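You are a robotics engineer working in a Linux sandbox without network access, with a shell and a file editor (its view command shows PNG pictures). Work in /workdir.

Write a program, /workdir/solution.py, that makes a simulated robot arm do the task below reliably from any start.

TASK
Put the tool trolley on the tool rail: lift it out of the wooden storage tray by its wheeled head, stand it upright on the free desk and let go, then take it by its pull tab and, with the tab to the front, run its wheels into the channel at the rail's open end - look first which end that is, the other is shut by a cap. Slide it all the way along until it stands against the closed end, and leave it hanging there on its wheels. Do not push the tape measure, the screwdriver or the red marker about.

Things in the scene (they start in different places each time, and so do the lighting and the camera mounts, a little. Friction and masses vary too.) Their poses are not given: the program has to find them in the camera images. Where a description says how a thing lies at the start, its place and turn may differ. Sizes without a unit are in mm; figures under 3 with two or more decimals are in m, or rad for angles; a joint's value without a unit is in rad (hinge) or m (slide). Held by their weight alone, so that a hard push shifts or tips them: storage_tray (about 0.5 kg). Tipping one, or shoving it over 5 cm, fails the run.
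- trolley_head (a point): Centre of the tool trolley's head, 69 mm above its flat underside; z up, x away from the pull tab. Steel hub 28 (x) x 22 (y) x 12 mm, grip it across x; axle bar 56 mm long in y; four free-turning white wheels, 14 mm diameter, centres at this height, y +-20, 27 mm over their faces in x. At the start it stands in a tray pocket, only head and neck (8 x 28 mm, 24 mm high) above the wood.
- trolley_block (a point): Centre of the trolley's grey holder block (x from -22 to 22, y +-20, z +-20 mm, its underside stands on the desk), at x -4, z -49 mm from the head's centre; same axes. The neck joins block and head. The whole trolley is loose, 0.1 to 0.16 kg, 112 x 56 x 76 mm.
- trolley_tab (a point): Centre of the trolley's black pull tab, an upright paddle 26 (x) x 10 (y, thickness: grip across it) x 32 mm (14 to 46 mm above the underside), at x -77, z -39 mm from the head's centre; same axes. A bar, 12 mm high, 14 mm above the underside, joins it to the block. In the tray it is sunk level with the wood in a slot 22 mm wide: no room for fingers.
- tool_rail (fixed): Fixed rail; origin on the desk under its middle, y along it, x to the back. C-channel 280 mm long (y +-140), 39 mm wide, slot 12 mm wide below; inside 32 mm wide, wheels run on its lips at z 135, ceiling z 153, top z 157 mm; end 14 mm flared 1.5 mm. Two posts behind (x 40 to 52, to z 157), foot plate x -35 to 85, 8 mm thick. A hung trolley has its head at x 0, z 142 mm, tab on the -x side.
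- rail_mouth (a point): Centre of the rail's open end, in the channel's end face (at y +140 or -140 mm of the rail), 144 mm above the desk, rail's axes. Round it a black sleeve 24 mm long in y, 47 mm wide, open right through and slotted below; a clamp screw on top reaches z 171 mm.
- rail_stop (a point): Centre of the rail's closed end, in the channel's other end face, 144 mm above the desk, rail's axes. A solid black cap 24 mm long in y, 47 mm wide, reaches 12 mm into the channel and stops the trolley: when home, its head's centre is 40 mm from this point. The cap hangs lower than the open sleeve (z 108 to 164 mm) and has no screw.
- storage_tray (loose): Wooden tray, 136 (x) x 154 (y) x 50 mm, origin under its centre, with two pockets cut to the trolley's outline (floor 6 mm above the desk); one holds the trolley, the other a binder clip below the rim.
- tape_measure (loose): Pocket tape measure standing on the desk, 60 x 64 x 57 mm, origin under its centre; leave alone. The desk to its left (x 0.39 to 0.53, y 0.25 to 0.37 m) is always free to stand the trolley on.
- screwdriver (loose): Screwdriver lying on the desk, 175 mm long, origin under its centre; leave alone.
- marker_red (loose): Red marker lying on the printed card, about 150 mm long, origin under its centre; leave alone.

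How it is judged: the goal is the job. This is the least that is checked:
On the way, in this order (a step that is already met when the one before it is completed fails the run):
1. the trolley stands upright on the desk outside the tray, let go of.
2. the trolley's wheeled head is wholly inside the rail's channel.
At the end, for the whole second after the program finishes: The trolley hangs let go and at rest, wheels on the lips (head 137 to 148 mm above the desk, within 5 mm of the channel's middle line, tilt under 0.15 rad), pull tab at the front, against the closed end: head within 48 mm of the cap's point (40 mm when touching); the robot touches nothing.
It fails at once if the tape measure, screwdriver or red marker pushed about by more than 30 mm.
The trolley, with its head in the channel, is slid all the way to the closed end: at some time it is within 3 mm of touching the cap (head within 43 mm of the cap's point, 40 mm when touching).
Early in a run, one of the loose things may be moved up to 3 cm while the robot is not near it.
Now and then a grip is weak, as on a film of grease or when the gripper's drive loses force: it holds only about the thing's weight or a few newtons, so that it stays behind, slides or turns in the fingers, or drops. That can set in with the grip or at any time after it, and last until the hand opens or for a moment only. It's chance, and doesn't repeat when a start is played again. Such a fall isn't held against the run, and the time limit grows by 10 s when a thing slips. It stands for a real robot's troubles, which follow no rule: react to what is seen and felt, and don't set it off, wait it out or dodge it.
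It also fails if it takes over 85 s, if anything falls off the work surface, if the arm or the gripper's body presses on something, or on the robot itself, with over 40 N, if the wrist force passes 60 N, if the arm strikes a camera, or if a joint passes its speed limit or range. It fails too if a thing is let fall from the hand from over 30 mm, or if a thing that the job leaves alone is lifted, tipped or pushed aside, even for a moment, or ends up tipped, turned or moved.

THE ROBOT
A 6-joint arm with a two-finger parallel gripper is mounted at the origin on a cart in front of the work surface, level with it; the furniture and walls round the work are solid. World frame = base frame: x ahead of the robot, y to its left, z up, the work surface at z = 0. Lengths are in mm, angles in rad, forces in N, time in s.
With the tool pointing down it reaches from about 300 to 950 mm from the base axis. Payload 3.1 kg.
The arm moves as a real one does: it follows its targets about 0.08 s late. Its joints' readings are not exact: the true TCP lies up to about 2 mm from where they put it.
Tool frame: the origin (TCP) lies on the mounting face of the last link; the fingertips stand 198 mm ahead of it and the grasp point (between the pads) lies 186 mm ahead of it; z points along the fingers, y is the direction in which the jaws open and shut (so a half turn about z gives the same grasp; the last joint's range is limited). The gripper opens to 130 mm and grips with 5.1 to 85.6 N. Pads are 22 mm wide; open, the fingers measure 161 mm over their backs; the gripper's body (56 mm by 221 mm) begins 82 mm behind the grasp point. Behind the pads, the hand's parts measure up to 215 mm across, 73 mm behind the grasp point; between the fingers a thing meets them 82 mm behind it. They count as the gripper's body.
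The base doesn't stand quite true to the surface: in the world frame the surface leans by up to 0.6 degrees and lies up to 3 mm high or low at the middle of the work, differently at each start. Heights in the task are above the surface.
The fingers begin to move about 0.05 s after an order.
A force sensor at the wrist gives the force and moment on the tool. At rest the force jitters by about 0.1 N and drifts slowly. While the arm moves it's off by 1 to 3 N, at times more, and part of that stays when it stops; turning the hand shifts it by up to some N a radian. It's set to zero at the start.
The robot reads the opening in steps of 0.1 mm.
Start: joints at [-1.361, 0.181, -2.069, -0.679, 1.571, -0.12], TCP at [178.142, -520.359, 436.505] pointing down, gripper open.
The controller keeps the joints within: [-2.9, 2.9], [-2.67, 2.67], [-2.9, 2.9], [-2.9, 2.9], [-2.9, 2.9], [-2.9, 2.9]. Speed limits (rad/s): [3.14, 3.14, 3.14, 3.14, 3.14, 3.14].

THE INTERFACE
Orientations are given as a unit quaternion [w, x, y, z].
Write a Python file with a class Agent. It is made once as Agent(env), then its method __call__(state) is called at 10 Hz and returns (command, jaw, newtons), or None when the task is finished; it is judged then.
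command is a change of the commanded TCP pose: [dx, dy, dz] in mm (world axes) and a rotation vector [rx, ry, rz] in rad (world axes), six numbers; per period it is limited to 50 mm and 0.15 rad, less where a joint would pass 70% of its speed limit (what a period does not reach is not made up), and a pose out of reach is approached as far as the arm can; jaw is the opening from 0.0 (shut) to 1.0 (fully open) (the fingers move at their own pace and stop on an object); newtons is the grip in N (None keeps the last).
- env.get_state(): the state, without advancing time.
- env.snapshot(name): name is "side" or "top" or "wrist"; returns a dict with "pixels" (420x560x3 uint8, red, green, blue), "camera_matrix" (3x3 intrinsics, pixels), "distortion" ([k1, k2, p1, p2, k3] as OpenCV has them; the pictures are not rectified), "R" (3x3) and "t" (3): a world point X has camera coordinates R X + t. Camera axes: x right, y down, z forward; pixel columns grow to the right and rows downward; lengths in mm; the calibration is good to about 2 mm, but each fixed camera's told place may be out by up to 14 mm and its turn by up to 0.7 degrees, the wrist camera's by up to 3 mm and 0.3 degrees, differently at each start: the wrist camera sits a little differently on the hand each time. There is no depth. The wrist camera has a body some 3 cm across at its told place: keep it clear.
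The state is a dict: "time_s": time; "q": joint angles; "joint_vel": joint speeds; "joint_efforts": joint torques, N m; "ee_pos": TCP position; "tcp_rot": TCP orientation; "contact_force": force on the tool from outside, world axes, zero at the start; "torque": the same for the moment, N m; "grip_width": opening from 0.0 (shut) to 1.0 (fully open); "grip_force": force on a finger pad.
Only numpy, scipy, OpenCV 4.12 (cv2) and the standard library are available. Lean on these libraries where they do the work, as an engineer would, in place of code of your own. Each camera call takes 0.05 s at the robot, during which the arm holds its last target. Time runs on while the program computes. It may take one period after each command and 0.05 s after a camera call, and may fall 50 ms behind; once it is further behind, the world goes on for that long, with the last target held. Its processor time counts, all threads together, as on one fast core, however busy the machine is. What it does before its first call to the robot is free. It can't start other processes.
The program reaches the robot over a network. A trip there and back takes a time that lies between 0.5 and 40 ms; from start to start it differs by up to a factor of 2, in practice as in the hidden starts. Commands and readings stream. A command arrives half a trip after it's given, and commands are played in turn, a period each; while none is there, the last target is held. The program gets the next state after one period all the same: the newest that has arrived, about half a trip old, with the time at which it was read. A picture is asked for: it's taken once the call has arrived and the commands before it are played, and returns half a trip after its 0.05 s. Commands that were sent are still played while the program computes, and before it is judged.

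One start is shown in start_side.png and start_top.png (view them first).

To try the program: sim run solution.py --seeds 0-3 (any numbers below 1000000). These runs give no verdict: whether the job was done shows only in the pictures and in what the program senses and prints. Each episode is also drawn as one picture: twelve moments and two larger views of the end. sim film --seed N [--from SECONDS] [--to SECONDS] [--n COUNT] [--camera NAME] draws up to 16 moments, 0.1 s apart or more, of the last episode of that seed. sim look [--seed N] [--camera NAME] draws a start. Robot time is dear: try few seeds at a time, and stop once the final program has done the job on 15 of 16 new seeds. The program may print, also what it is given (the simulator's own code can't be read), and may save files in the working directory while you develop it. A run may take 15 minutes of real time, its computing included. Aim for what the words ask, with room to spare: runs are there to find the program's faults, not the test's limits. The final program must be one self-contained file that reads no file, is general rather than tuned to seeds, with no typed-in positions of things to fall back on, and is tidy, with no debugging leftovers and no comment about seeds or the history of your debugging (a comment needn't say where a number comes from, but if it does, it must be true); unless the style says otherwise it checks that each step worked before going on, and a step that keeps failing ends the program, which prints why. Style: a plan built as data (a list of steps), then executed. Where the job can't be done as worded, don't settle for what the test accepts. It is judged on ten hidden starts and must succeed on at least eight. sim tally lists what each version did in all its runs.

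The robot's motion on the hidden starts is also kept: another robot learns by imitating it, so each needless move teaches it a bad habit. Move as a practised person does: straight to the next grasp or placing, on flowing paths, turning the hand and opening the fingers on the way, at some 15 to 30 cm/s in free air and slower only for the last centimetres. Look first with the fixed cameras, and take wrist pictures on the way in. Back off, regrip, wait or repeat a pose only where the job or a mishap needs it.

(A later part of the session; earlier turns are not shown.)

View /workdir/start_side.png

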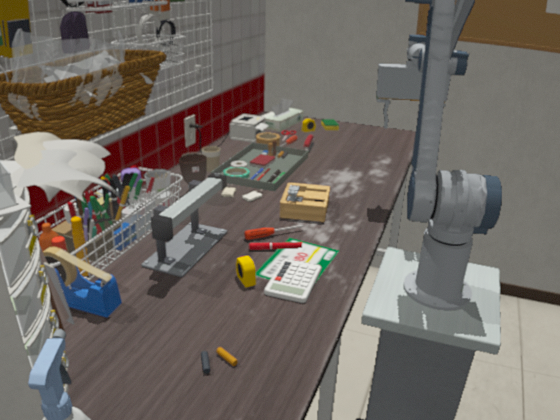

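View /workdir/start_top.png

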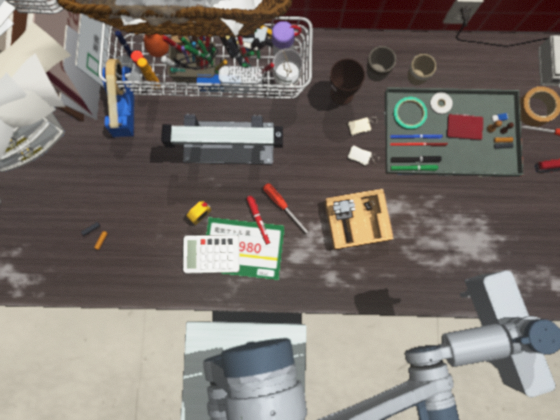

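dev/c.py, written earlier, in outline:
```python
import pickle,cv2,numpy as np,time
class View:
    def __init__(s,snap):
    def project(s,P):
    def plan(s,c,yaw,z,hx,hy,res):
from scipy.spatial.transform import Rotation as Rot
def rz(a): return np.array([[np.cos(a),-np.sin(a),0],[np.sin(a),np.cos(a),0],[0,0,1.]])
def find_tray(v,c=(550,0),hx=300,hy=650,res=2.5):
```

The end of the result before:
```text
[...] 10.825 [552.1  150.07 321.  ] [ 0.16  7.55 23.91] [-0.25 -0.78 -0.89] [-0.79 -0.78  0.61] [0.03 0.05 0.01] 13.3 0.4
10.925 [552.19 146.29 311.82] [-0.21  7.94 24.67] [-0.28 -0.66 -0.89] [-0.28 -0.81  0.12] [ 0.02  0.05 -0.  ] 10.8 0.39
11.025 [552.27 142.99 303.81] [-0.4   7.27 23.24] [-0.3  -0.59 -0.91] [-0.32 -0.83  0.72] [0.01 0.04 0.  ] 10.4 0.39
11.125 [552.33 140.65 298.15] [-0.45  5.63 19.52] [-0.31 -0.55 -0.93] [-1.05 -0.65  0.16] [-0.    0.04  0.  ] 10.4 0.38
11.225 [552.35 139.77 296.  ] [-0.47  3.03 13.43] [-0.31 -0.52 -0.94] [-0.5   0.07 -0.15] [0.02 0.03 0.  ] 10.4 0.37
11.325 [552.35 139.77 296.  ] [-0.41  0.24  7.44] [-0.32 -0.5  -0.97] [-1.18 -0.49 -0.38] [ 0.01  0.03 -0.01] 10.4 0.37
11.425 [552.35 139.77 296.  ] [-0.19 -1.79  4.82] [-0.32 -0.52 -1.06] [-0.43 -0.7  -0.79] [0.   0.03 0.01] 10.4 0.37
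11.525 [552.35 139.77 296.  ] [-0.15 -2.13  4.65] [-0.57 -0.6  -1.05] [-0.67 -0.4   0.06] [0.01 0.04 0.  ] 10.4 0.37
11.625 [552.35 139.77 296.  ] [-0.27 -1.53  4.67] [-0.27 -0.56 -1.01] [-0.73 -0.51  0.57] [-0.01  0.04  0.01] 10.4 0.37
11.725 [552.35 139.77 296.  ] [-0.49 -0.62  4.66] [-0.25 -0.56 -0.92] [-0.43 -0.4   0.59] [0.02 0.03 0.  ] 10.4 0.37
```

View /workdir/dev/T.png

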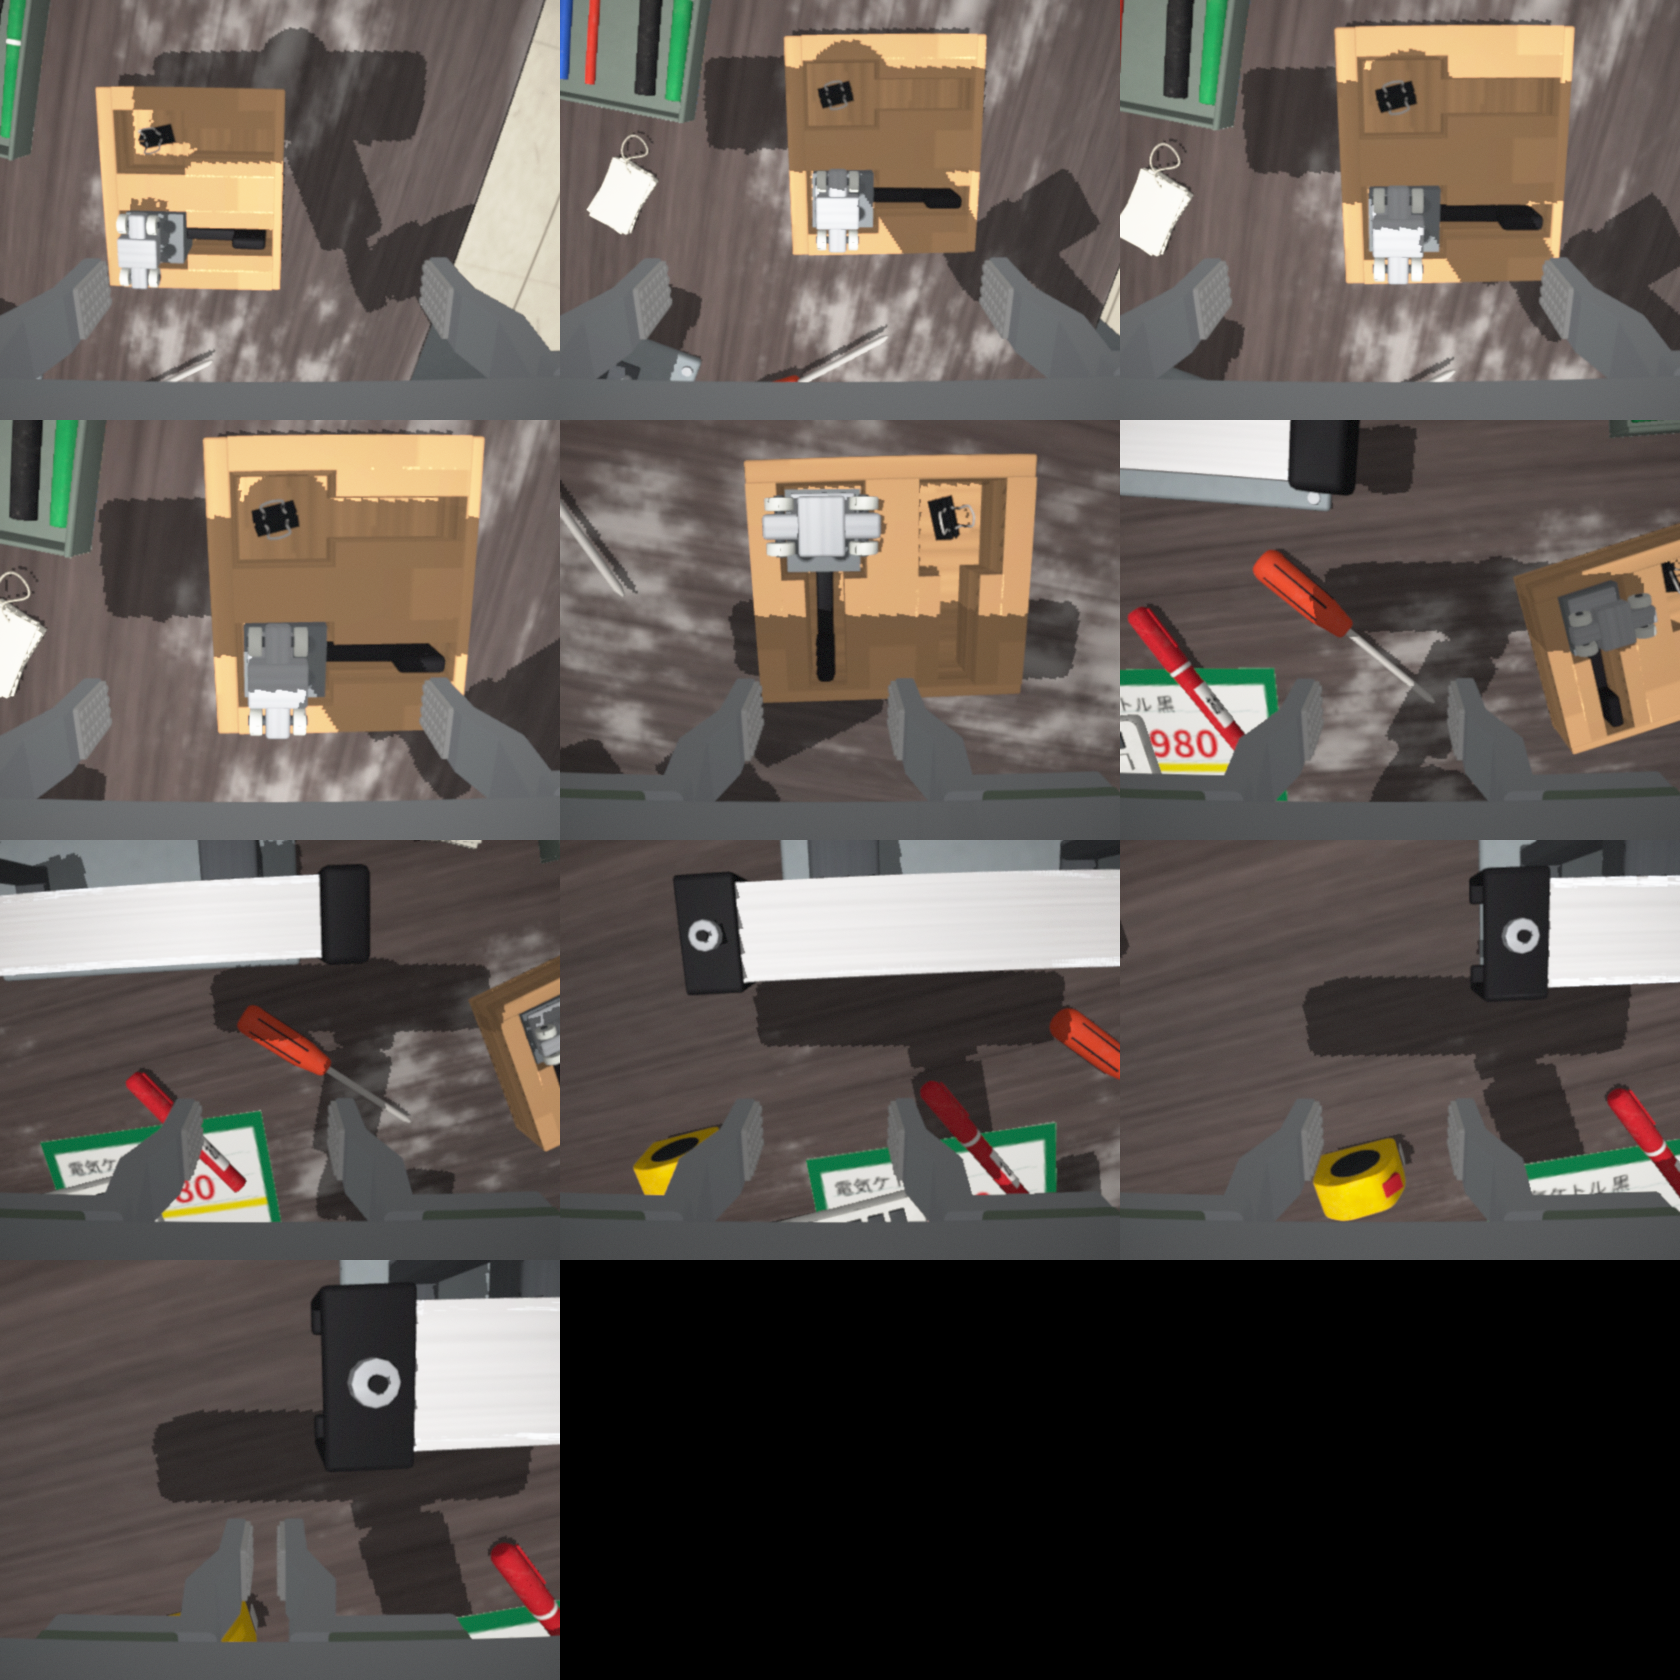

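```bash
cd /workdir; python3 - <<'E'
import sys;sys.path.insert(0,'dev')
from c import *
log,pics=pickle.load(open('dev/d/p1.pkl','rb'))
z=lambda i,x,y,w=250,h=250:cv2.resize(pics[i][1]['pixels'][y:y+h,x:x+w,::-1],(875,875),interpolation=cv2.INTER_CUBIC)
g=lambda a:(255*(a/255.)**.7).astype(np.uint8)
cv2.imwrite('dev/T.png',g(np.vstack([np.hstack([z(3,220,140),z(4,150,30)]),np.hstack([z(9,260,0),z(5,340,120,220,220)])])))
E
```

View /workdir/dev/T.png

View /workdir/pics/film_19_0.png

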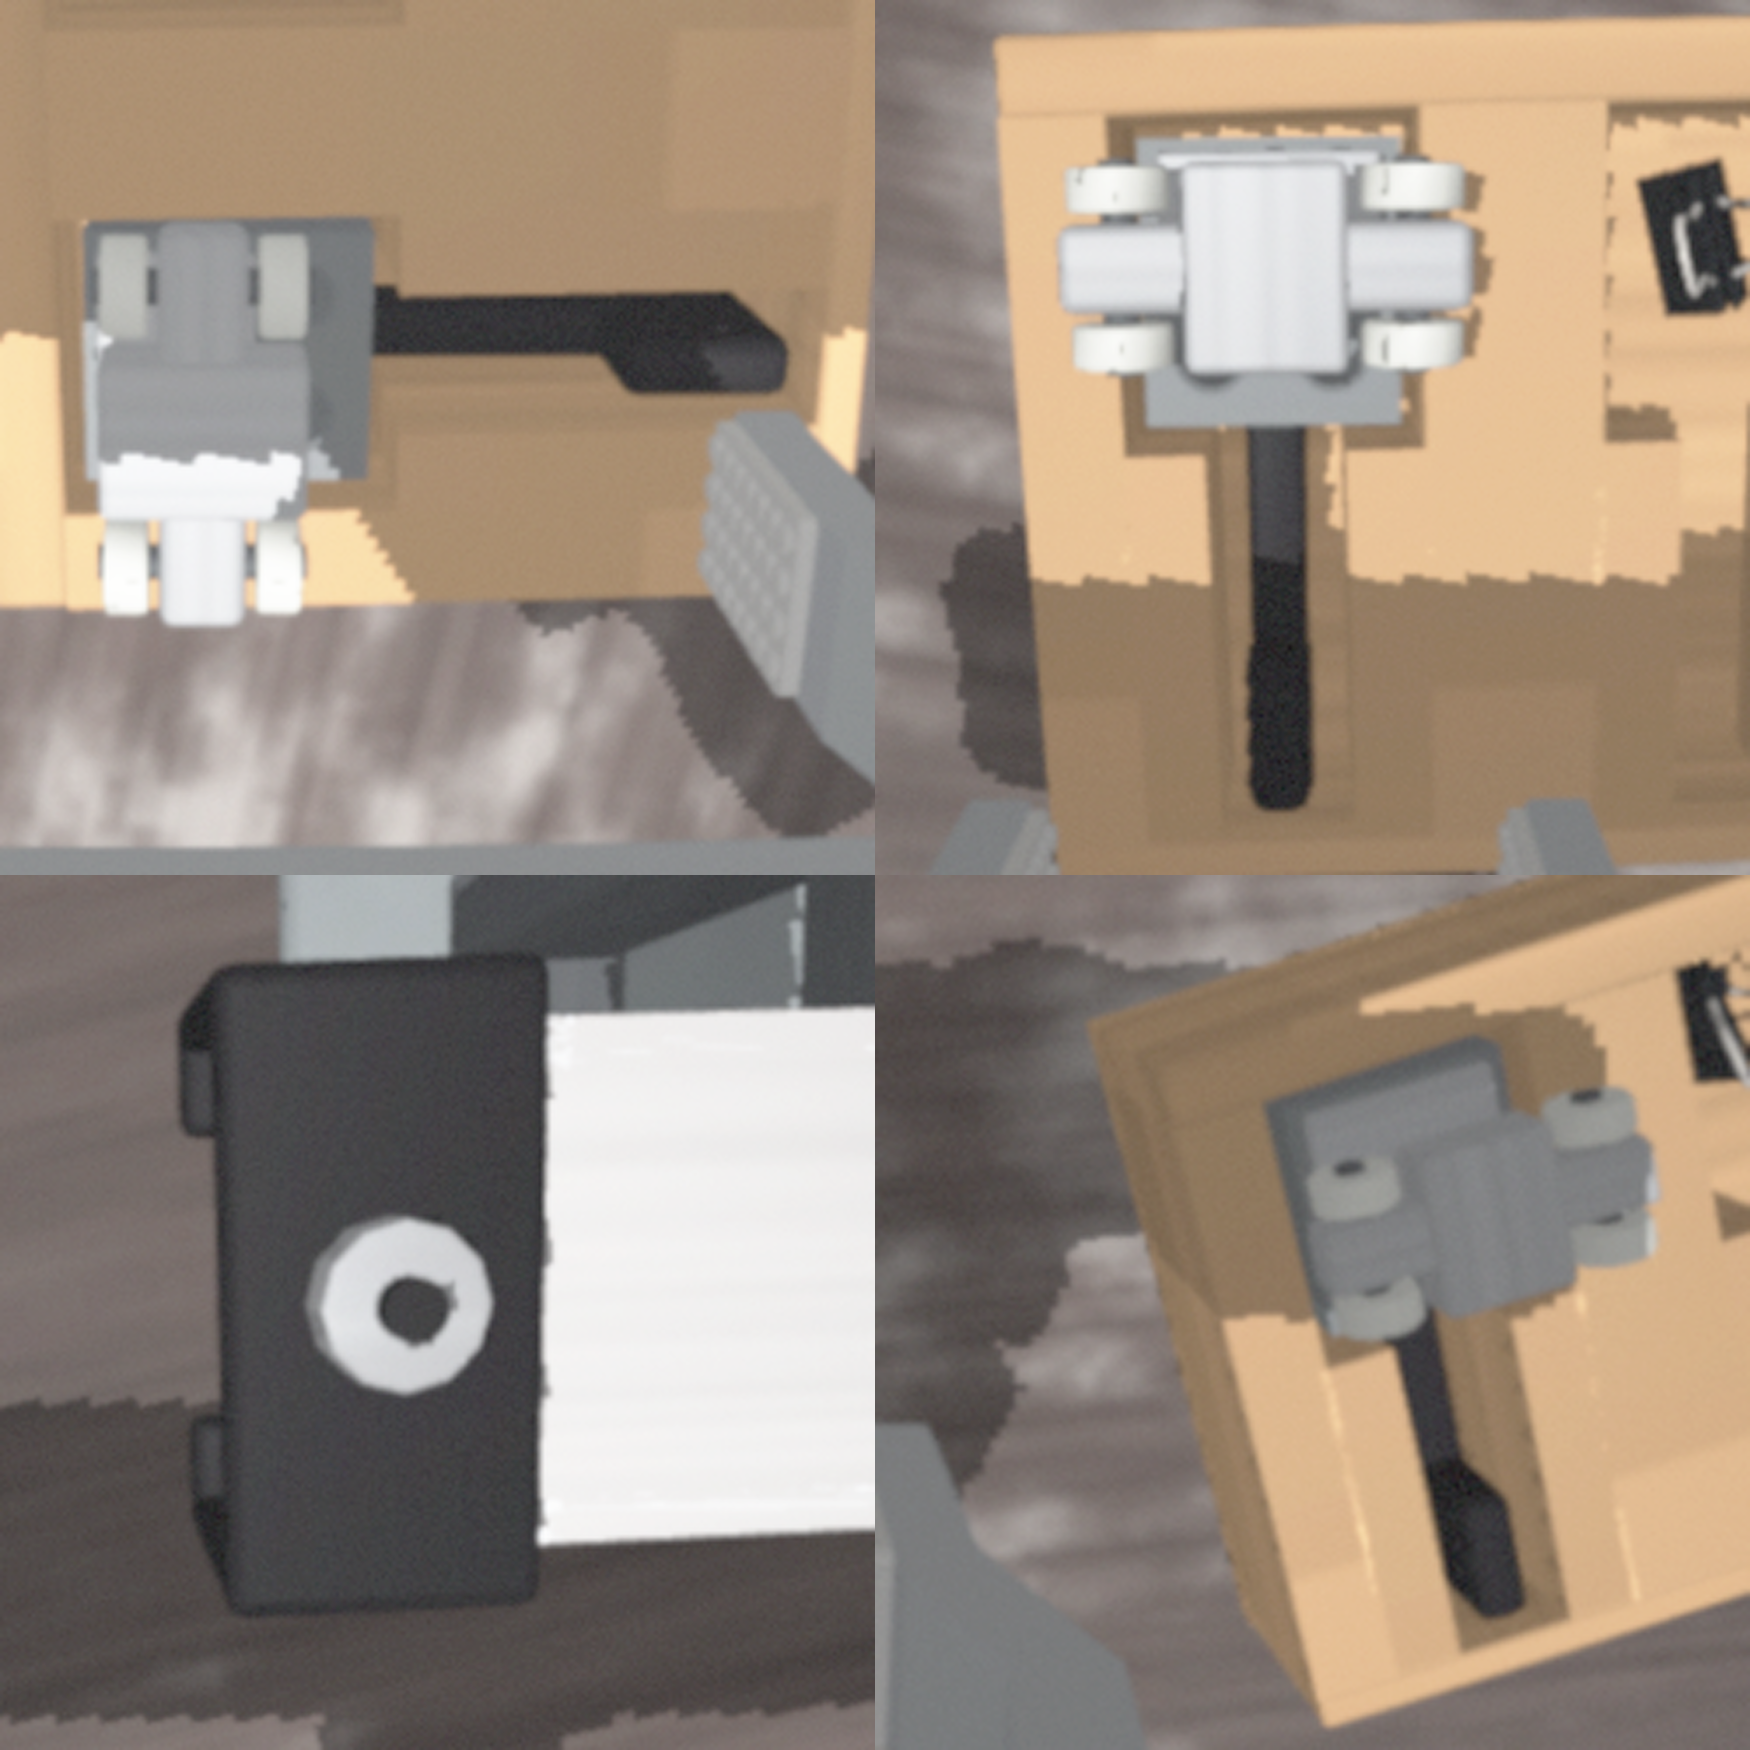

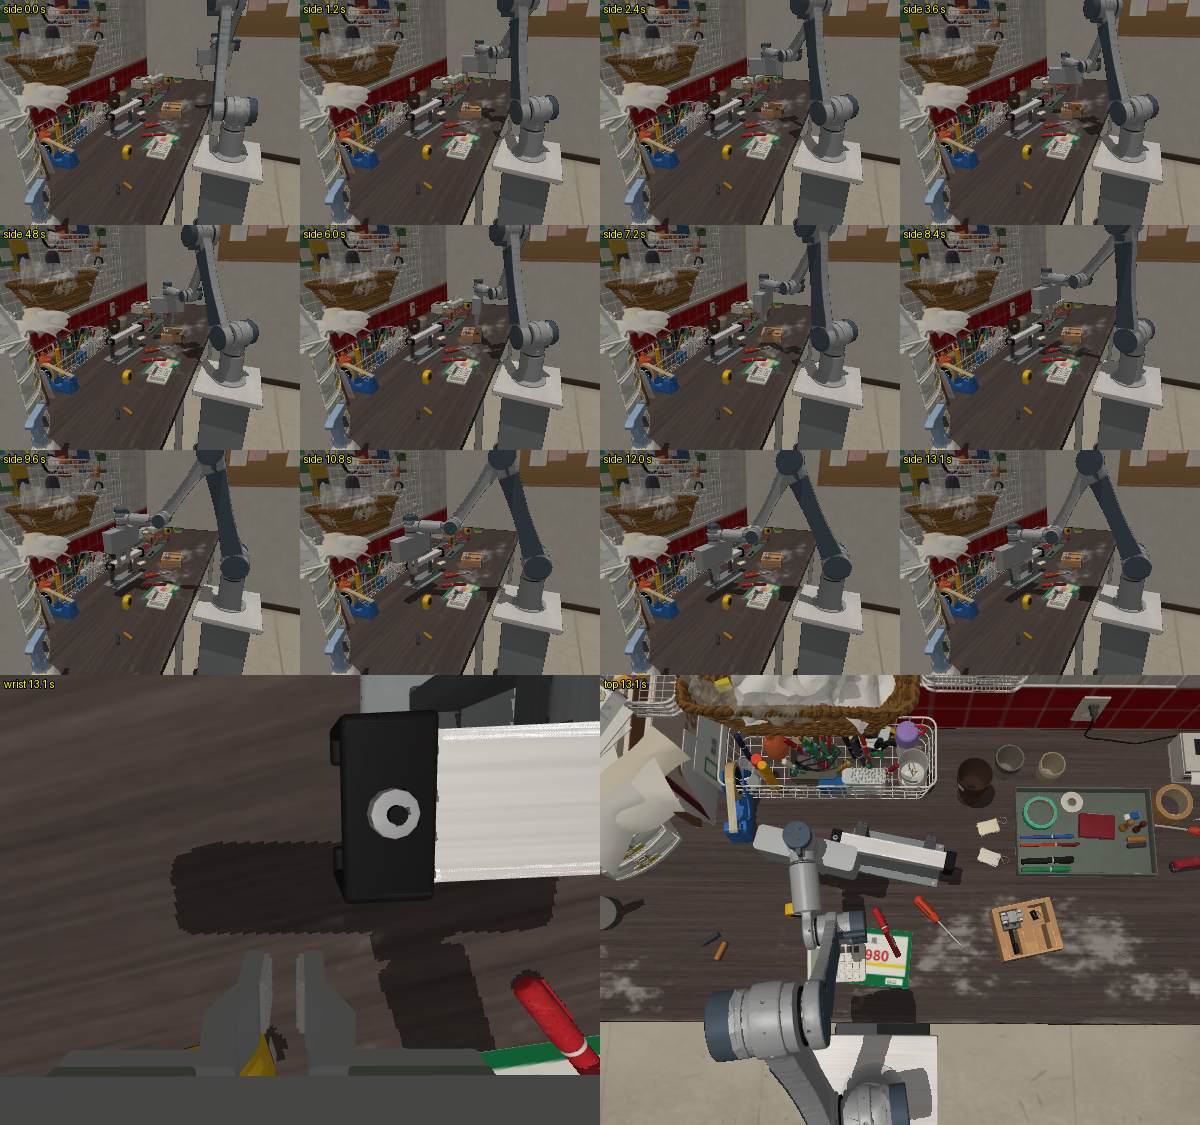

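```bash
cd /workdir; mkdir -p dev/looks; time (for i in $(seq 100 179); do f=$(sim look --seed $i --camera top | awk '{print $2}'); mv $f dev/looks/$i.png; done); python3 - <<'E'
import sys;sys.path.insert(0,'dev')
from c import *
np.set_printoptions(precision=2,suppress=True,linewidth=200)
# register to a reference with ECC on static clutter, use reference calibration
d=pickle.load(open('dev/d/s13.pkl','rb'));ref=d['top']
sift=cv2.SIFT_create();k0,d0=sift.detectAndCompute(cv2.cvtColor(ref['pixels'],cv2.COLOR_RGB2GRAY),None)
def reg(im):
    k,dd=sift.detectAndCompute(cv2.cvtColor(im,cv2.COLOR_RGB2GRAY),None)
    m=[a for a,b in cv2.BFMatcher().knnMatch(dd,d0,2) if a.distance<.75*b.distance]
    return cv2.findHomography(np.float32([k[a.queryIdx].pt for a in m]),np.float32([k0[a.trainIdx].pt for a in m]),cv2.RANSAC,2)[0]
A=[]
for i in range(100,180):
    im=cv2.imread('dev/looks/%d.png'%i)[...,::-1].copy()
    v=View(dict(ref,pixels=cv2.warpPerspective(im,reg(im),(560,420))))
    a=find_tray(v);b=find_rail(v)
    # body clearance for inner pocket
    h=a[1]+rz(a[2])[:2,:2]@[34,36]
    P=np.array([[x,y] for x in np.linspace(-110,110,23) for y in(-28,28)])@rz(a[2])[:2,:2].T+h
    L=np.abs((P-b[1])@rz(b[2])[:2,:2])-[23.5,152];cl=np.linalg.norm(np.maximum(L,0),axis=1).min()
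    e=b[1]+rz(b[2])[:2,:2]@[0,152]
    A.append([*a[1],a[2],a[0],*b[1],b[2],b[0],cl,*e])
A=np.array(A);print(A.min(0),A.max(0),sep='\n');print(A[np.argsort(A[:,8])[:6]]);print(A[np.argsort(-A[:,10])[:10]]);print(np.argsort(-A[:,10])[:10]+100,np.argsort(A[:,8])[:6]+100);print(np.sort(A[:,3])[-6:])
# top camera error spread
for i in range(16):
    s=pickle.load(open('dev/d/s%d.pkl'%i,'rb'))['top'];H=reg(s['pixels']);v=View(s);v0=View(ref)
    o=[]
    for p in([450,-350,0],[600,0,0],[600,250,0]):
        p=np.array([p],float);o.append((cv2.perspectiveTransform(v.project(p)[None],H)[0,0]-v0.project(p)[0])*2.8)
    print(np.ravel(o).round())
E
```

```text
[ 324.32 -493.26   -0.62    5.    526.02 -101.71   -0.18    0.63    3.74  512.32   48.81]
[ 478.75 -222.89    0.58   22.7   675.5   182.28    0.18    0.87  413.67  689.47  333.52]
[[ 419.12 -285.03    0.57   17.03  554.56   -3.93   -0.18    0.86    3.74  581.78  145.62]
 [ 465.67 -290.66    0.06   16.12  530.81  -58.63   -0.02    0.86   10.59  533.85   93.34]
 [ 453.14 -295.31    0.34   12.7   617.54  -74.06    0.18    0.63   37.39  590.33   75.49]
 [ 429.01 -300.3    -0.07    6.87  607.35  -55.66    0.06    0.85   41.39  598.24   96.07]
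 [ 423.17 -295.65    0.3    11.71  617.57  -41.13   -0.06    0.85   43.47  626.68  110.6 ]
 [ 395.42 -251.34    0.16   11.9   579.6    19.6     0.02    0.81   45.36  576.56  171.57]]
[[ 440.   -335.     -0.32   13.58  573.67  182.28    0.1     0.81  320.71  558.5   333.52]
 [ 468.46 -315.73    0.12   15.33  631.82  160.29    0.18    0.83  244.14  604.61  309.83]
 [ 408.84 -222.89    0.23   11.22  605.37  152.75   -0.14    0.83  135.47  626.58  303.26]
 [ 371.25 -321.25    0.     15.    657.03  149.17    0.02    0.83  281.47  653.99  301.14]
 [ 353.33 -253.65    0.55   14.48  606.42  144.08   -0.1     0.85  172.89  621.59  295.32]
 [ 477.88 -273.21    0.38   18.11  583.38  143.26    0.06    0.83  151.81  574.27  294.99]
 [ 387.37 -275.02    0.16    9.45  629.9   137.7    -0.1     0.82  192.04  645.07  288.94]
 [ 372.26 -313.54    0.05    9.41  544.72  130.17   -0.1     0.87  221.74  559.89  281.41]
 [ 439.6  -493.26   -0.06   13.22  588.9   129.76   -0.1     0.83  413.67  604.07  281.  ]
 [ 417.61 -371.58    0.07   13.16  578.91  129.87   -0.18    0.84  274.84  606.12  279.42]]
[101 152 133 105 116 143 117 172 121 148] [165 144 154 155 175 110]
[17.59 18.11 18.18 18.53 20.28 22.7 ]
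[-10.  -9. -12.  -5. -12.  -3.]
[ 11. -25.   8. -26.   6. -27.]
[-5. -2. -5. -1. -5. -1.]
[-20. -12. -20. -14. -22. -16.]
[ -3. -28.  -7. -27. -11. -26.]
[ -7. -19. -12. -17. -15. -15.]
[-14. -10. -13. -15. -14. -18.]
[ -8.  -8.  -8. -10.  -8. -12.]
[-17. -14. -17. -13. -18. -13.]
[-2.  0. -5. -0. -7.  0.]
[ -1. -16.  -4. -15.  -7. -14.]
[ -9. -30. -10. -32. -12. -34.]
[  2. -15.  -1. -13.  -3. -12.]
[-0.  0. -0. -0. -0. -0.]
[  6. -12.   7. -17.   5. -20.]
[ -0. -14.  -1. -15.  -2. -16.]

real	6m24.811s
user	0m3.777s
sys	0m1.153s
```

```bash
cd /workdir; cat > dev/vis.py <<'E'
import itertools
from dataclasses import dataclass

import cv2
import numpy as np
from scipy.spatial.transform import Rotation

cv2.setNumThreads(1)


# ---------------------------------------------------------------- geometry

class Pose:
    """A rigid transform: point x of the frame lies at R x + p."""

    def __init__(self, p=(0, 0, 0), R=np.eye(3)):
        self.p, self.R = np.array(p, float), R

    def __call__(self, points):
        return np.asarray(points, float) @ self.R.T + self.p

    def __matmul__(self, other):
        return Pose(self(other.p), self.R @ other.R)

    def inv(self):
        return Pose(-self.R.T @ self.p, self.R.T)

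    def moved(self, x=0.0, y=0.0, z=0.0):
        """The same pose shifted along the world's axes."""
        return Pose(self.p + (x, y, z), self.R)

    @property
    def yaw(self):
        return np.arctan2(self.R[1, 0], self.R[0, 0])

    @property
    def tilt(self):
        return np.arccos(np.clip(self.R[2, 2], -1, 1))


def rot(x=0.0, y=0.0, z=0.0):
    return Rotation.from_rotvec([x, y, z]).as_matrix()


def rotvec(R):
    return Rotation.from_matrix(R).as_rotvec()


def level(x, y, z, yaw):
    return Pose((x, y, z), rot(z=yaw))


# ---------------------------------------------------------------- shape models

@dataclass
class Part:
    """A convex piece of a thing. Pieces of one finish show no edge between them."""
    corners: np.ndarray
    finish: str


def box(x, y, z, finish, bevel=0.0):
    corners = np.array(list(itertools.product(x, y, z)), float)
    inward = bevel * np.sign(corners.mean(0) - corners)
    return Part(np.vstack([corners + inward * (1 - axis) for axis in np.eye(3)]), finish)


def disc(centre, axis, radius, length, finish):
    a = np.linspace(0, 2 * np.pi, 12, endpoint=False)
    rim = np.vstack([np.c_[np.full(12, s * length / 2), radius * np.cos(a), radius * np.sin(a)] for s in (-1, 1)])
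    return Part(np.roll(rim, axis, 1) + centre, finish)


EDGE_SIGN = {"black": 1, "alloy": -1}  # brightness step on leaving a piece, where it is certain

TROLLEY = [
    box((-14, 14), (-11, 11), (-6, 6), "steel", 1),
    box((-5.5, 5.5), (-28, 28), (-5, 5), "steel", 1),
    *[disc((x, y, 0), 0, 7, 6, "white") for x in (-10.5, 10.5) for y in (-20, 20)],
    box((-4, 4), (-14, 14), (-29, -5), "steel"),
    box((-26, 18), (-20, 20), (-69, -29), "grey"),
    box((-64, -26), (-4.5, 4.5), (-55, -43), "black", 1),
    box((-90, -64), (-5, 5), (-55, -23), "black", 2),
]

TRAY = [box((-68, 68), (-77, 77), (0, 50), "wood")]


def rail_model(side):
    """The rail with its open end at y = 140 * side."""
    return [
        box((-19.5, 19.5), (-128, 128), (132, 157), "alloy"),
        box((-23.5, 23.5), (128 * side, 152 * side), (126, 163), "black", 1),
        disc((0, 140 * side, 167), 2, 6, 8, "alloy"),
        box((-23.5, 23.5), (-128 * side, -152 * side), (108, 164), "black", 2),
    ]


def hand_model(opening):
    """Fingers and body in the hand's frame: origin at the grasp point, z up the tool, x to the camera."""
    h = opening / 2
    parts = [box((-30, 30), (-112, 112), (80, 170), "hand")]
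    for s in (-1, 1):
        parts += [box((-13, 13), (s * (h - 1), s * (h + 16)), (-13, 25), "hand"),
                  box((-15, 15), (s * h, s * (h + 28)), (25, 50), "hand"),
                  box((-17, 17), (s * h, s * (h + 50)), (50, 80), "hand")]
    return parts


def ray_entry(model, eye, points):
    """For each point and piece: where the ray eye -> point enters its bounding box (1 = at the point)."""
    bounds = np.array([(part.corners.min(0), part.corners.max(0)) for part in model])
    t = (bounds - eye) / (points - eye + 1e-9)[:, None, None]
    near, far = t.min(2).max(2), t.max(2).min(2)
    return np.where((near < far) & (far > 0), near, np.inf)


# ---------------------------------------------------------------- pictures

class View:
    """One picture with its calibration, and the things known to block its sight."""

    def __init__(self, shot):
        self.image = np.ascontiguousarray(shot["pixels"])
        self.K = np.array(shot["camera_matrix"], float)
        self.distortion = np.array(shot["distortion"], float)
        self.pose = Pose(shot["t"], np.array(shot["R"], float)).inv()
        self.smooth = cv2.GaussianBlur(self.image.astype(np.float32), (0, 0), 0.6)
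        self.blockers = []

    def project(self, points):
        """Pixels of world points, and their derivatives by the points."""
        to_camera = self.pose.inv()
        pixels, jac = cv2.projectPoints(to_camera(points), np.zeros(3), np.zeros(3), self.K, self.distortion)
        return pixels[:, 0], jac[:, 3:6].reshape(-1, 2, 3) @ to_camera.R

    def plan(self, frame, half_x, half_y, res, image=None):
        """The picture redrawn on a frame's xy plane: rows along x, columns along y, res mm a pixel."""
        f = self.pose.inv() @ frame
        H = np.c_[f.R[:, 1] * res, f.R[:, 0] * res, f((-half_x, -half_y, 0))]
        size = (round(2 * half_y / res) + 1, round(2 * half_x / res) + 1)
        maps = cv2.initUndistortRectifyMap(self.K, self.distortion, np.linalg.inv(H), np.eye(3), size, cv2.CV_32FC1)
        return cv2.remap(self.image if image is None else image, *maps, cv2.INTER_LINEAR)

    def outline(self, model, pose, spacing, blockers=(), margin=3):
        """Points along the visible outlines of a model's pieces (model frame), with their outward
        normals in the picture and their finishes."""
        in_camera = self.pose.inv() @ pose
        eye = in_camera.inv().p
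        points, tangents, owners = [], [], []
        for i, part in enumerate(model):
            c = in_camera(part.corners)
            flat = (c[:, :2] / np.maximum(c[:, 2:], 10)).astype(np.float32)
            a = part.corners[cv2.convexHull(flat, returnPoints=False)[:, 0]]
            d = np.roll(a, -1, 0) - a
            seen = np.linalg.norm(np.cross(d, a - eye), axis=1) / np.linalg.norm(a - eye, axis=1)
            ends = np.cumsum(seen)
            s = np.arange(spacing / 2, ends[-1], spacing)
            k = np.searchsorted(ends, s)
            points.append(a[k] + d[k] * (1 - (ends[k] - s) / seen[k])[:, None])
            tangents.append(d[k])
            owners.append(np.full(len(k), i))
        points, tangents, owners = map(np.concatenate, (points, tangents, owners))
        outward = np.cross(tangents, points - eye)
        beside = points + 0.8 * outward / np.linalg.norm(outward, axis=1, keepdims=True)
        finishes = np.array([part.finish for part in model])
        entry = ray_entry(model, eye, beside)
        entry[np.arange(len(owners)), owners] = np.inf
        alike = finishes[owners, None] == finishes
        keep = ~((entry < 1) | (alike & (entry < np.inf))).any(1)
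        for other, at in [*self.blockers, *blockers]:
            into = at.inv() @ pose
            keep &= (ray_entry(other, into(eye), into(beside)) > 1).all(1)
        pixels, jac = self.project(pose(points))
        c = in_camera(points)
        keep &= np.linalg.norm(c[:, :2], axis=1) < 1.2 * c[:, 2]
        keep &= ((pixels > margin) & (pixels < np.array(self.image.shape[1::-1]) - 1 - margin)).all(1)
        along = np.einsum("nij,nj->ni", jac, tangents @ pose.R.T)
        normals = along[:, ::-1] * (1, -1) / np.linalg.norm(along, axis=1, keepdims=True)
        return points[keep], normals[keep], finishes[owners[keep]]

    def nearest_edges(self, pixels, normals, finishes, reach):
        """Distance along each normal to the picture's likeliest edge, and a 0..1 weight for it."""
        steps = np.arange(-reach - 1.5, reach + 1.6, 0.5)
        where = (pixels[:, None] + normals[:, None] * steps[:, None]).astype(np.float32)
        colour = cv2.remap(self.smooth, where, None, cv2.INTER_LINEAR, borderMode=cv2.BORDER_REPLICATE)
        change = colour[:, 2:] - colour[:, :-2]
        size = np.linalg.norm(change, axis=2)
        left, mid, right = size[:, :-2], size[:, 1:-1], size[:, 2:]
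        contrast = mid / (colour[:, 2:-2].mean(2) + 30)
        signs = np.array([EDGE_SIGN.get(f, 0) for f in finishes])
        valid = (mid > left) & (mid >= right) & (mid > 4) & (signs[:, None] * change[:, 1:-1].sum(2) >= 0)
        weight = valid * contrast ** 2 / (contrast ** 2 + 0.1 ** 2)
        pick = np.arange(len(pixels)), np.argmax(weight * np.exp(-(steps[2:-2] / reach) ** 2), 1)
        peak = (left - right)[pick] / np.minimum((left - 2 * mid + right)[pick], -1e-6) / 4
        return steps[2:-2][pick[1]] + np.clip(peak, -0.25, 0.25), weight[pick]

    def edge_maps(self, cell):
        """Edge strength for 8 directions, on a grid of `cell` pixels and spread over a cell or so."""
        small = cv2.resize(self.smooth, None, fx=2 / cell, fy=2 / cell, interpolation=cv2.INTER_AREA)
        gx, gy = (cv2.Sobel(small, cv2.CV_32F, dx, 1 - dx, scale=1 / 8) for dx in (1, 0))
        add = lambda colours: cv2.transform(colours, np.ones((1, 3), np.float32))
        xx, yy, xy = add(gx * gx), add(gy * gy), add(gx * gy)
        norm = xx + yy + (0.08 * (add(small) / 3 + 30)) ** 2
        c, s = (xx - yy) / norm, 2 * xy / norm
        maps = []
        for a in np.arange(8) * np.pi / 4:
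            m = np.maximum(c * np.float32(np.cos(a)) + s * np.float32(np.sin(a)), 0) ** 2
            maps.append(cv2.GaussianBlur(cv2.dilate(m, np.ones((3, 3))), (3, 3), 0))
        return np.array(maps)


def search(view, model, guesses, radius, step=3.0, blockers=(), count=3):
    """Slide each guessed pose over the desk; return the poses whose outlines meet the most edges."""
    cell = max(step * view.K[0, 0] / np.linalg.norm(guesses[0].p - view.pose.p), 2)
    maps = np.pad(view.edge_maps(cell), ((0, 0), (1, 1), (1, 1)))
    ticks = np.arange(-radius, radius + 0.1, step)
    shifts = np.array(list(itertools.product(ticks, ticks)), np.float32)
    found = []
    for guess in guesses:
        points, normals, _ = view.outline(model, guess, 4.0, blockers, margin=-60)
        if len(points) < 15:
            continue
        pixels, jac = view.project(guess(points))
        grid = (jac[:, :, :2] * 2 / cell).astype(np.float32) @ shifts.T
        grid += ((pixels + 0.5) * 2 / cell + 1)[:, :, None]
        cols, rows = (np.clip(grid[:, i], 0, maps.shape[2 - i] - 1).astype(int) for i in (0, 1))
        bins = np.round(np.arctan2(normals[:, 1], normals[:, 0]) * 8 / np.pi).astype(int) % 8
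        score = maps[bins[:, None], rows, cols].mean(0)
        found.append((score.max(), guess.moved(*shifts[score.argmax()])))
    return [pose for _, pose in sorted(found, key=lambda f: -f[0])[:count]]


def refine(views, model, start, spread, prior=None, blockers=(), reaches=(8, 4, 2), pivot=(0, 0, 0)):
    """Fit a model's outlines to the pictures' edges. `spread` says how far (3 mm, 3 rad, in the
    prior's axes, about `pivot`) the pose may stray from the prior. Returns the pose and the share
    of the outline that lies on edges."""
    prior, pose, support = prior or start, start, 0.0
    for reach in reaches:
        rows, gaps, weights = [], [], []
        for view in views:
            points, normals, finishes = view.outline(model, pose, 1.5, blockers)
            if len(points):
                pixels, jac = view.project(pose(points))
                gap, weight = view.nearest_edges(pixels, normals, finishes, reach)
                pull = np.einsum("ni,nij->nj", normals, jac) @ prior.R
                rows.append(np.c_[pull, np.cross((points - pivot) @ pose.R.T @ prior.R, pull)])
                gaps.append(gap)
                weights.append(weight)
        if sum(map(len, gaps)) < 30:
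            return start, 0.0
        rows, gaps, weights = map(np.concatenate, (rows, gaps, weights))
        strayed = np.r_[(pose(pivot) - prior(pivot)) @ prior.R, rotvec(prior.R.T @ pose.R)]
        change = np.zeros(6)
        for scale in np.geomspace(reach / 2, reach / 4, 5):
            w = np.sqrt(weights / 4) / (1 + ((gaps - rows @ change) / scale / 1.5) ** 2)
            change = np.linalg.lstsq(np.vstack([rows * w[:, None], np.diag(1 / np.array(spread))]),
                                     np.r_[gaps * w, -strayed / spread], rcond=None)[0]
        R = rot(*prior.R @ change[3:]) @ pose.R
        pose = Pose(pose(pivot) + prior.R @ change[:3] - R @ pivot, R)
        support = np.mean((weights > 0.25) & (np.abs(gaps - rows @ change) < 1))
    return pose, support
E
cat > dev/u.py <<'E'
import pickle,time
np.set_printoptions(precision=2,suppress=True,linewidth=200)
def hand_of(st): return Pose(st['ee_pos'],Rotation.from_quat(st['tcp_rot'],scalar_first=True).as_matrix())@Pose((0,0,186),np.diag([1.,-1,-1]))
def draw(v,model,pose,blockers=(),size=640,crop=None,gam=.7):
    P,N,F=v.outline(model,pose,1.,blockers)
    if not len(P): return cv2.resize(v.image[...,::-1],(size,size))
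    px,_=v.project(pose(P))
    c=(px.min(0)+px.max(0))/2;h=(px.max(0)-px.min(0)).max()/2+15
    if crop: c=np.array([280,210]);h=280
    k=size/2/h;M=np.array([[k,0,size/2-k*c[0]],[0,k,size/2-k*c[1]]])
    im=cv2.warpAffine(v.image[...,::-1],M,(size,size),flags=cv2.INTER_CUBIC);im=(255*(im/255.)**gam).astype(np.uint8)
    g,w=v.nearest_edges(px,N,F,2)
    for p,gg,ww in zip(px,g,w):
        q=M@[*p,1];cv2.circle(im,tuple((q*16).round().astype(int)),14,(0,255,0) if ww>.25 and abs(gg)<1 else (0,0,255),-1,cv2.LINE_AA,4)
    return im
def grid(T,n=3,f='dev/T.png'):
    T=list(T)
    while len(T)%n:T.append(T[0]*0)
    cv2.imwrite(f,np.vstack([np.hstack(T[i:i+n]) for i in range(0,len(T),n)]))
def fmt(p): return '%s %s'%(p.p.round(2),(rotvec(p.R)*57.3).round(2))
E
cat > dev/t1.py <<'E'
exec(open('dev/vis.py').read());exec(open('dev/u.py').read())
log,pics=pickle.load(open('dev/d/p1.pkl','rb'))
V=[View(p[1]) for p in pics];mount=hand_of(pics[1][2]).inv()@V[1].pose
for v,p in zip(V,pics): v.blockers=[(hand_model(p[2]['grip_width']*130),v.pose@mount.inv())]
T=[]
for i in range(6):
    t=time.time()
    c=search(V[i],TROLLEY,[level(449,-338,75,.21+a) for a in np.arange(-.24,.25,.08)],48);t1=time.time()
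    p,s=refine([V[i]],TROLLEY,c[0],[20,20,5,.02,.02,.2]);print(i,fmt(c[0]),fmt(p),s,t1-t,time.time()-t1)
    T.append(draw(V[i],TROLLEY,p))
R=rail_model(1)
for i in range(6,10):
    t=time.time()
    c=search(V[i],R,[level(598,-45,0,-.22+a) for a in (-.04,0,.04)],39);t1=time.time()
    p,s=refine([V[i]],R,c[0],[20,20,5,.01,.01,.2],pivot=(0,140,144));print(i,fmt(c[0]),fmt(p),p([0,140,144]),s,t1-t,time.time()-t1)
    if i>6:T.append(draw(V[i],R,p))
grid(T)
E
python3 dev/t1.py
```

View /workdir/dev/T.png

```text
0 [ 446. -338.   75.] [ 0.    0.   12.03] [ 444.94 -339.6    77.39] [-0.02  0.88 11.06] 0.437125748502994 0.04766678810119629 0.022979736328125
1 [ 443. -338.   75.] [ 0.    0.   12.03] [ 443.38 -339.71   74.64] [ 0.55 -0.57 11.78] 0.845360824742268 0.04755902290344238 0.016720294952392578
2 [ 443. -338.   75.] [ 0.    0.   12.03] [ 442.96 -339.85   74.65] [ 0.78 -0.48 11.77] 0.8431876606683805 0.027446269989013672 0.016623973846435547
3 [ 443. -341.   75.] [ 0.    0.   12.03] [ 442.7  -340.13   75.23] [ 0.5  -0.38 11.71] 0.7294429708222812 0.03739047050476074 0.01992177963256836
4 [ 443. -341.   75.] [ 0.    0.   12.03] [ 442.75 -340.     74.1 ] [ 0.32  0.06 11.84] 0.8238341968911918 0.0338129997253418 0.01874995231628418
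5 [ 443. -341.   75.] [ 0.    0.   12.03] [ 443.05 -340.44   73.1 ] [ 0.46 -0.16 11.52] 0.6 0.03585100173950195 0.01829385757446289
6 [589. -42.   0.] [  0.     0.   -10.31] [589.13 -41.7    3.62] [  0.02  -0.02 -10.73] [615.13  95.8  147.69] 0.8623481781376519 0.011935234069824219 0.010796785354614258
7 [589. -45.   0.] [  0.     0.   -10.31] [589.36 -43.94   2.51] [  0.    -0.01 -10.77] [615.51  93.59 146.52] 0.9448818897637795 0.010381698608398438 0.01056671142578125
8 [586. -42.   0.] [  0.     0.   -12.61] [589.8  -44.     2.16] [ -0.37   0.11 -10.65] [616.03  94.48 145.24] 0.8116883116883117 0.010294675827026367 0.011044979095458984
9 [586. -42.   0.] [  0.     0.   -12.61] [589.9  -44.37   1.38] [ -0.26   0.03 -10.65] [615.92  93.86 144.74] 0.7412587412587412 0.011623144149780273 0.01211094856262207
```

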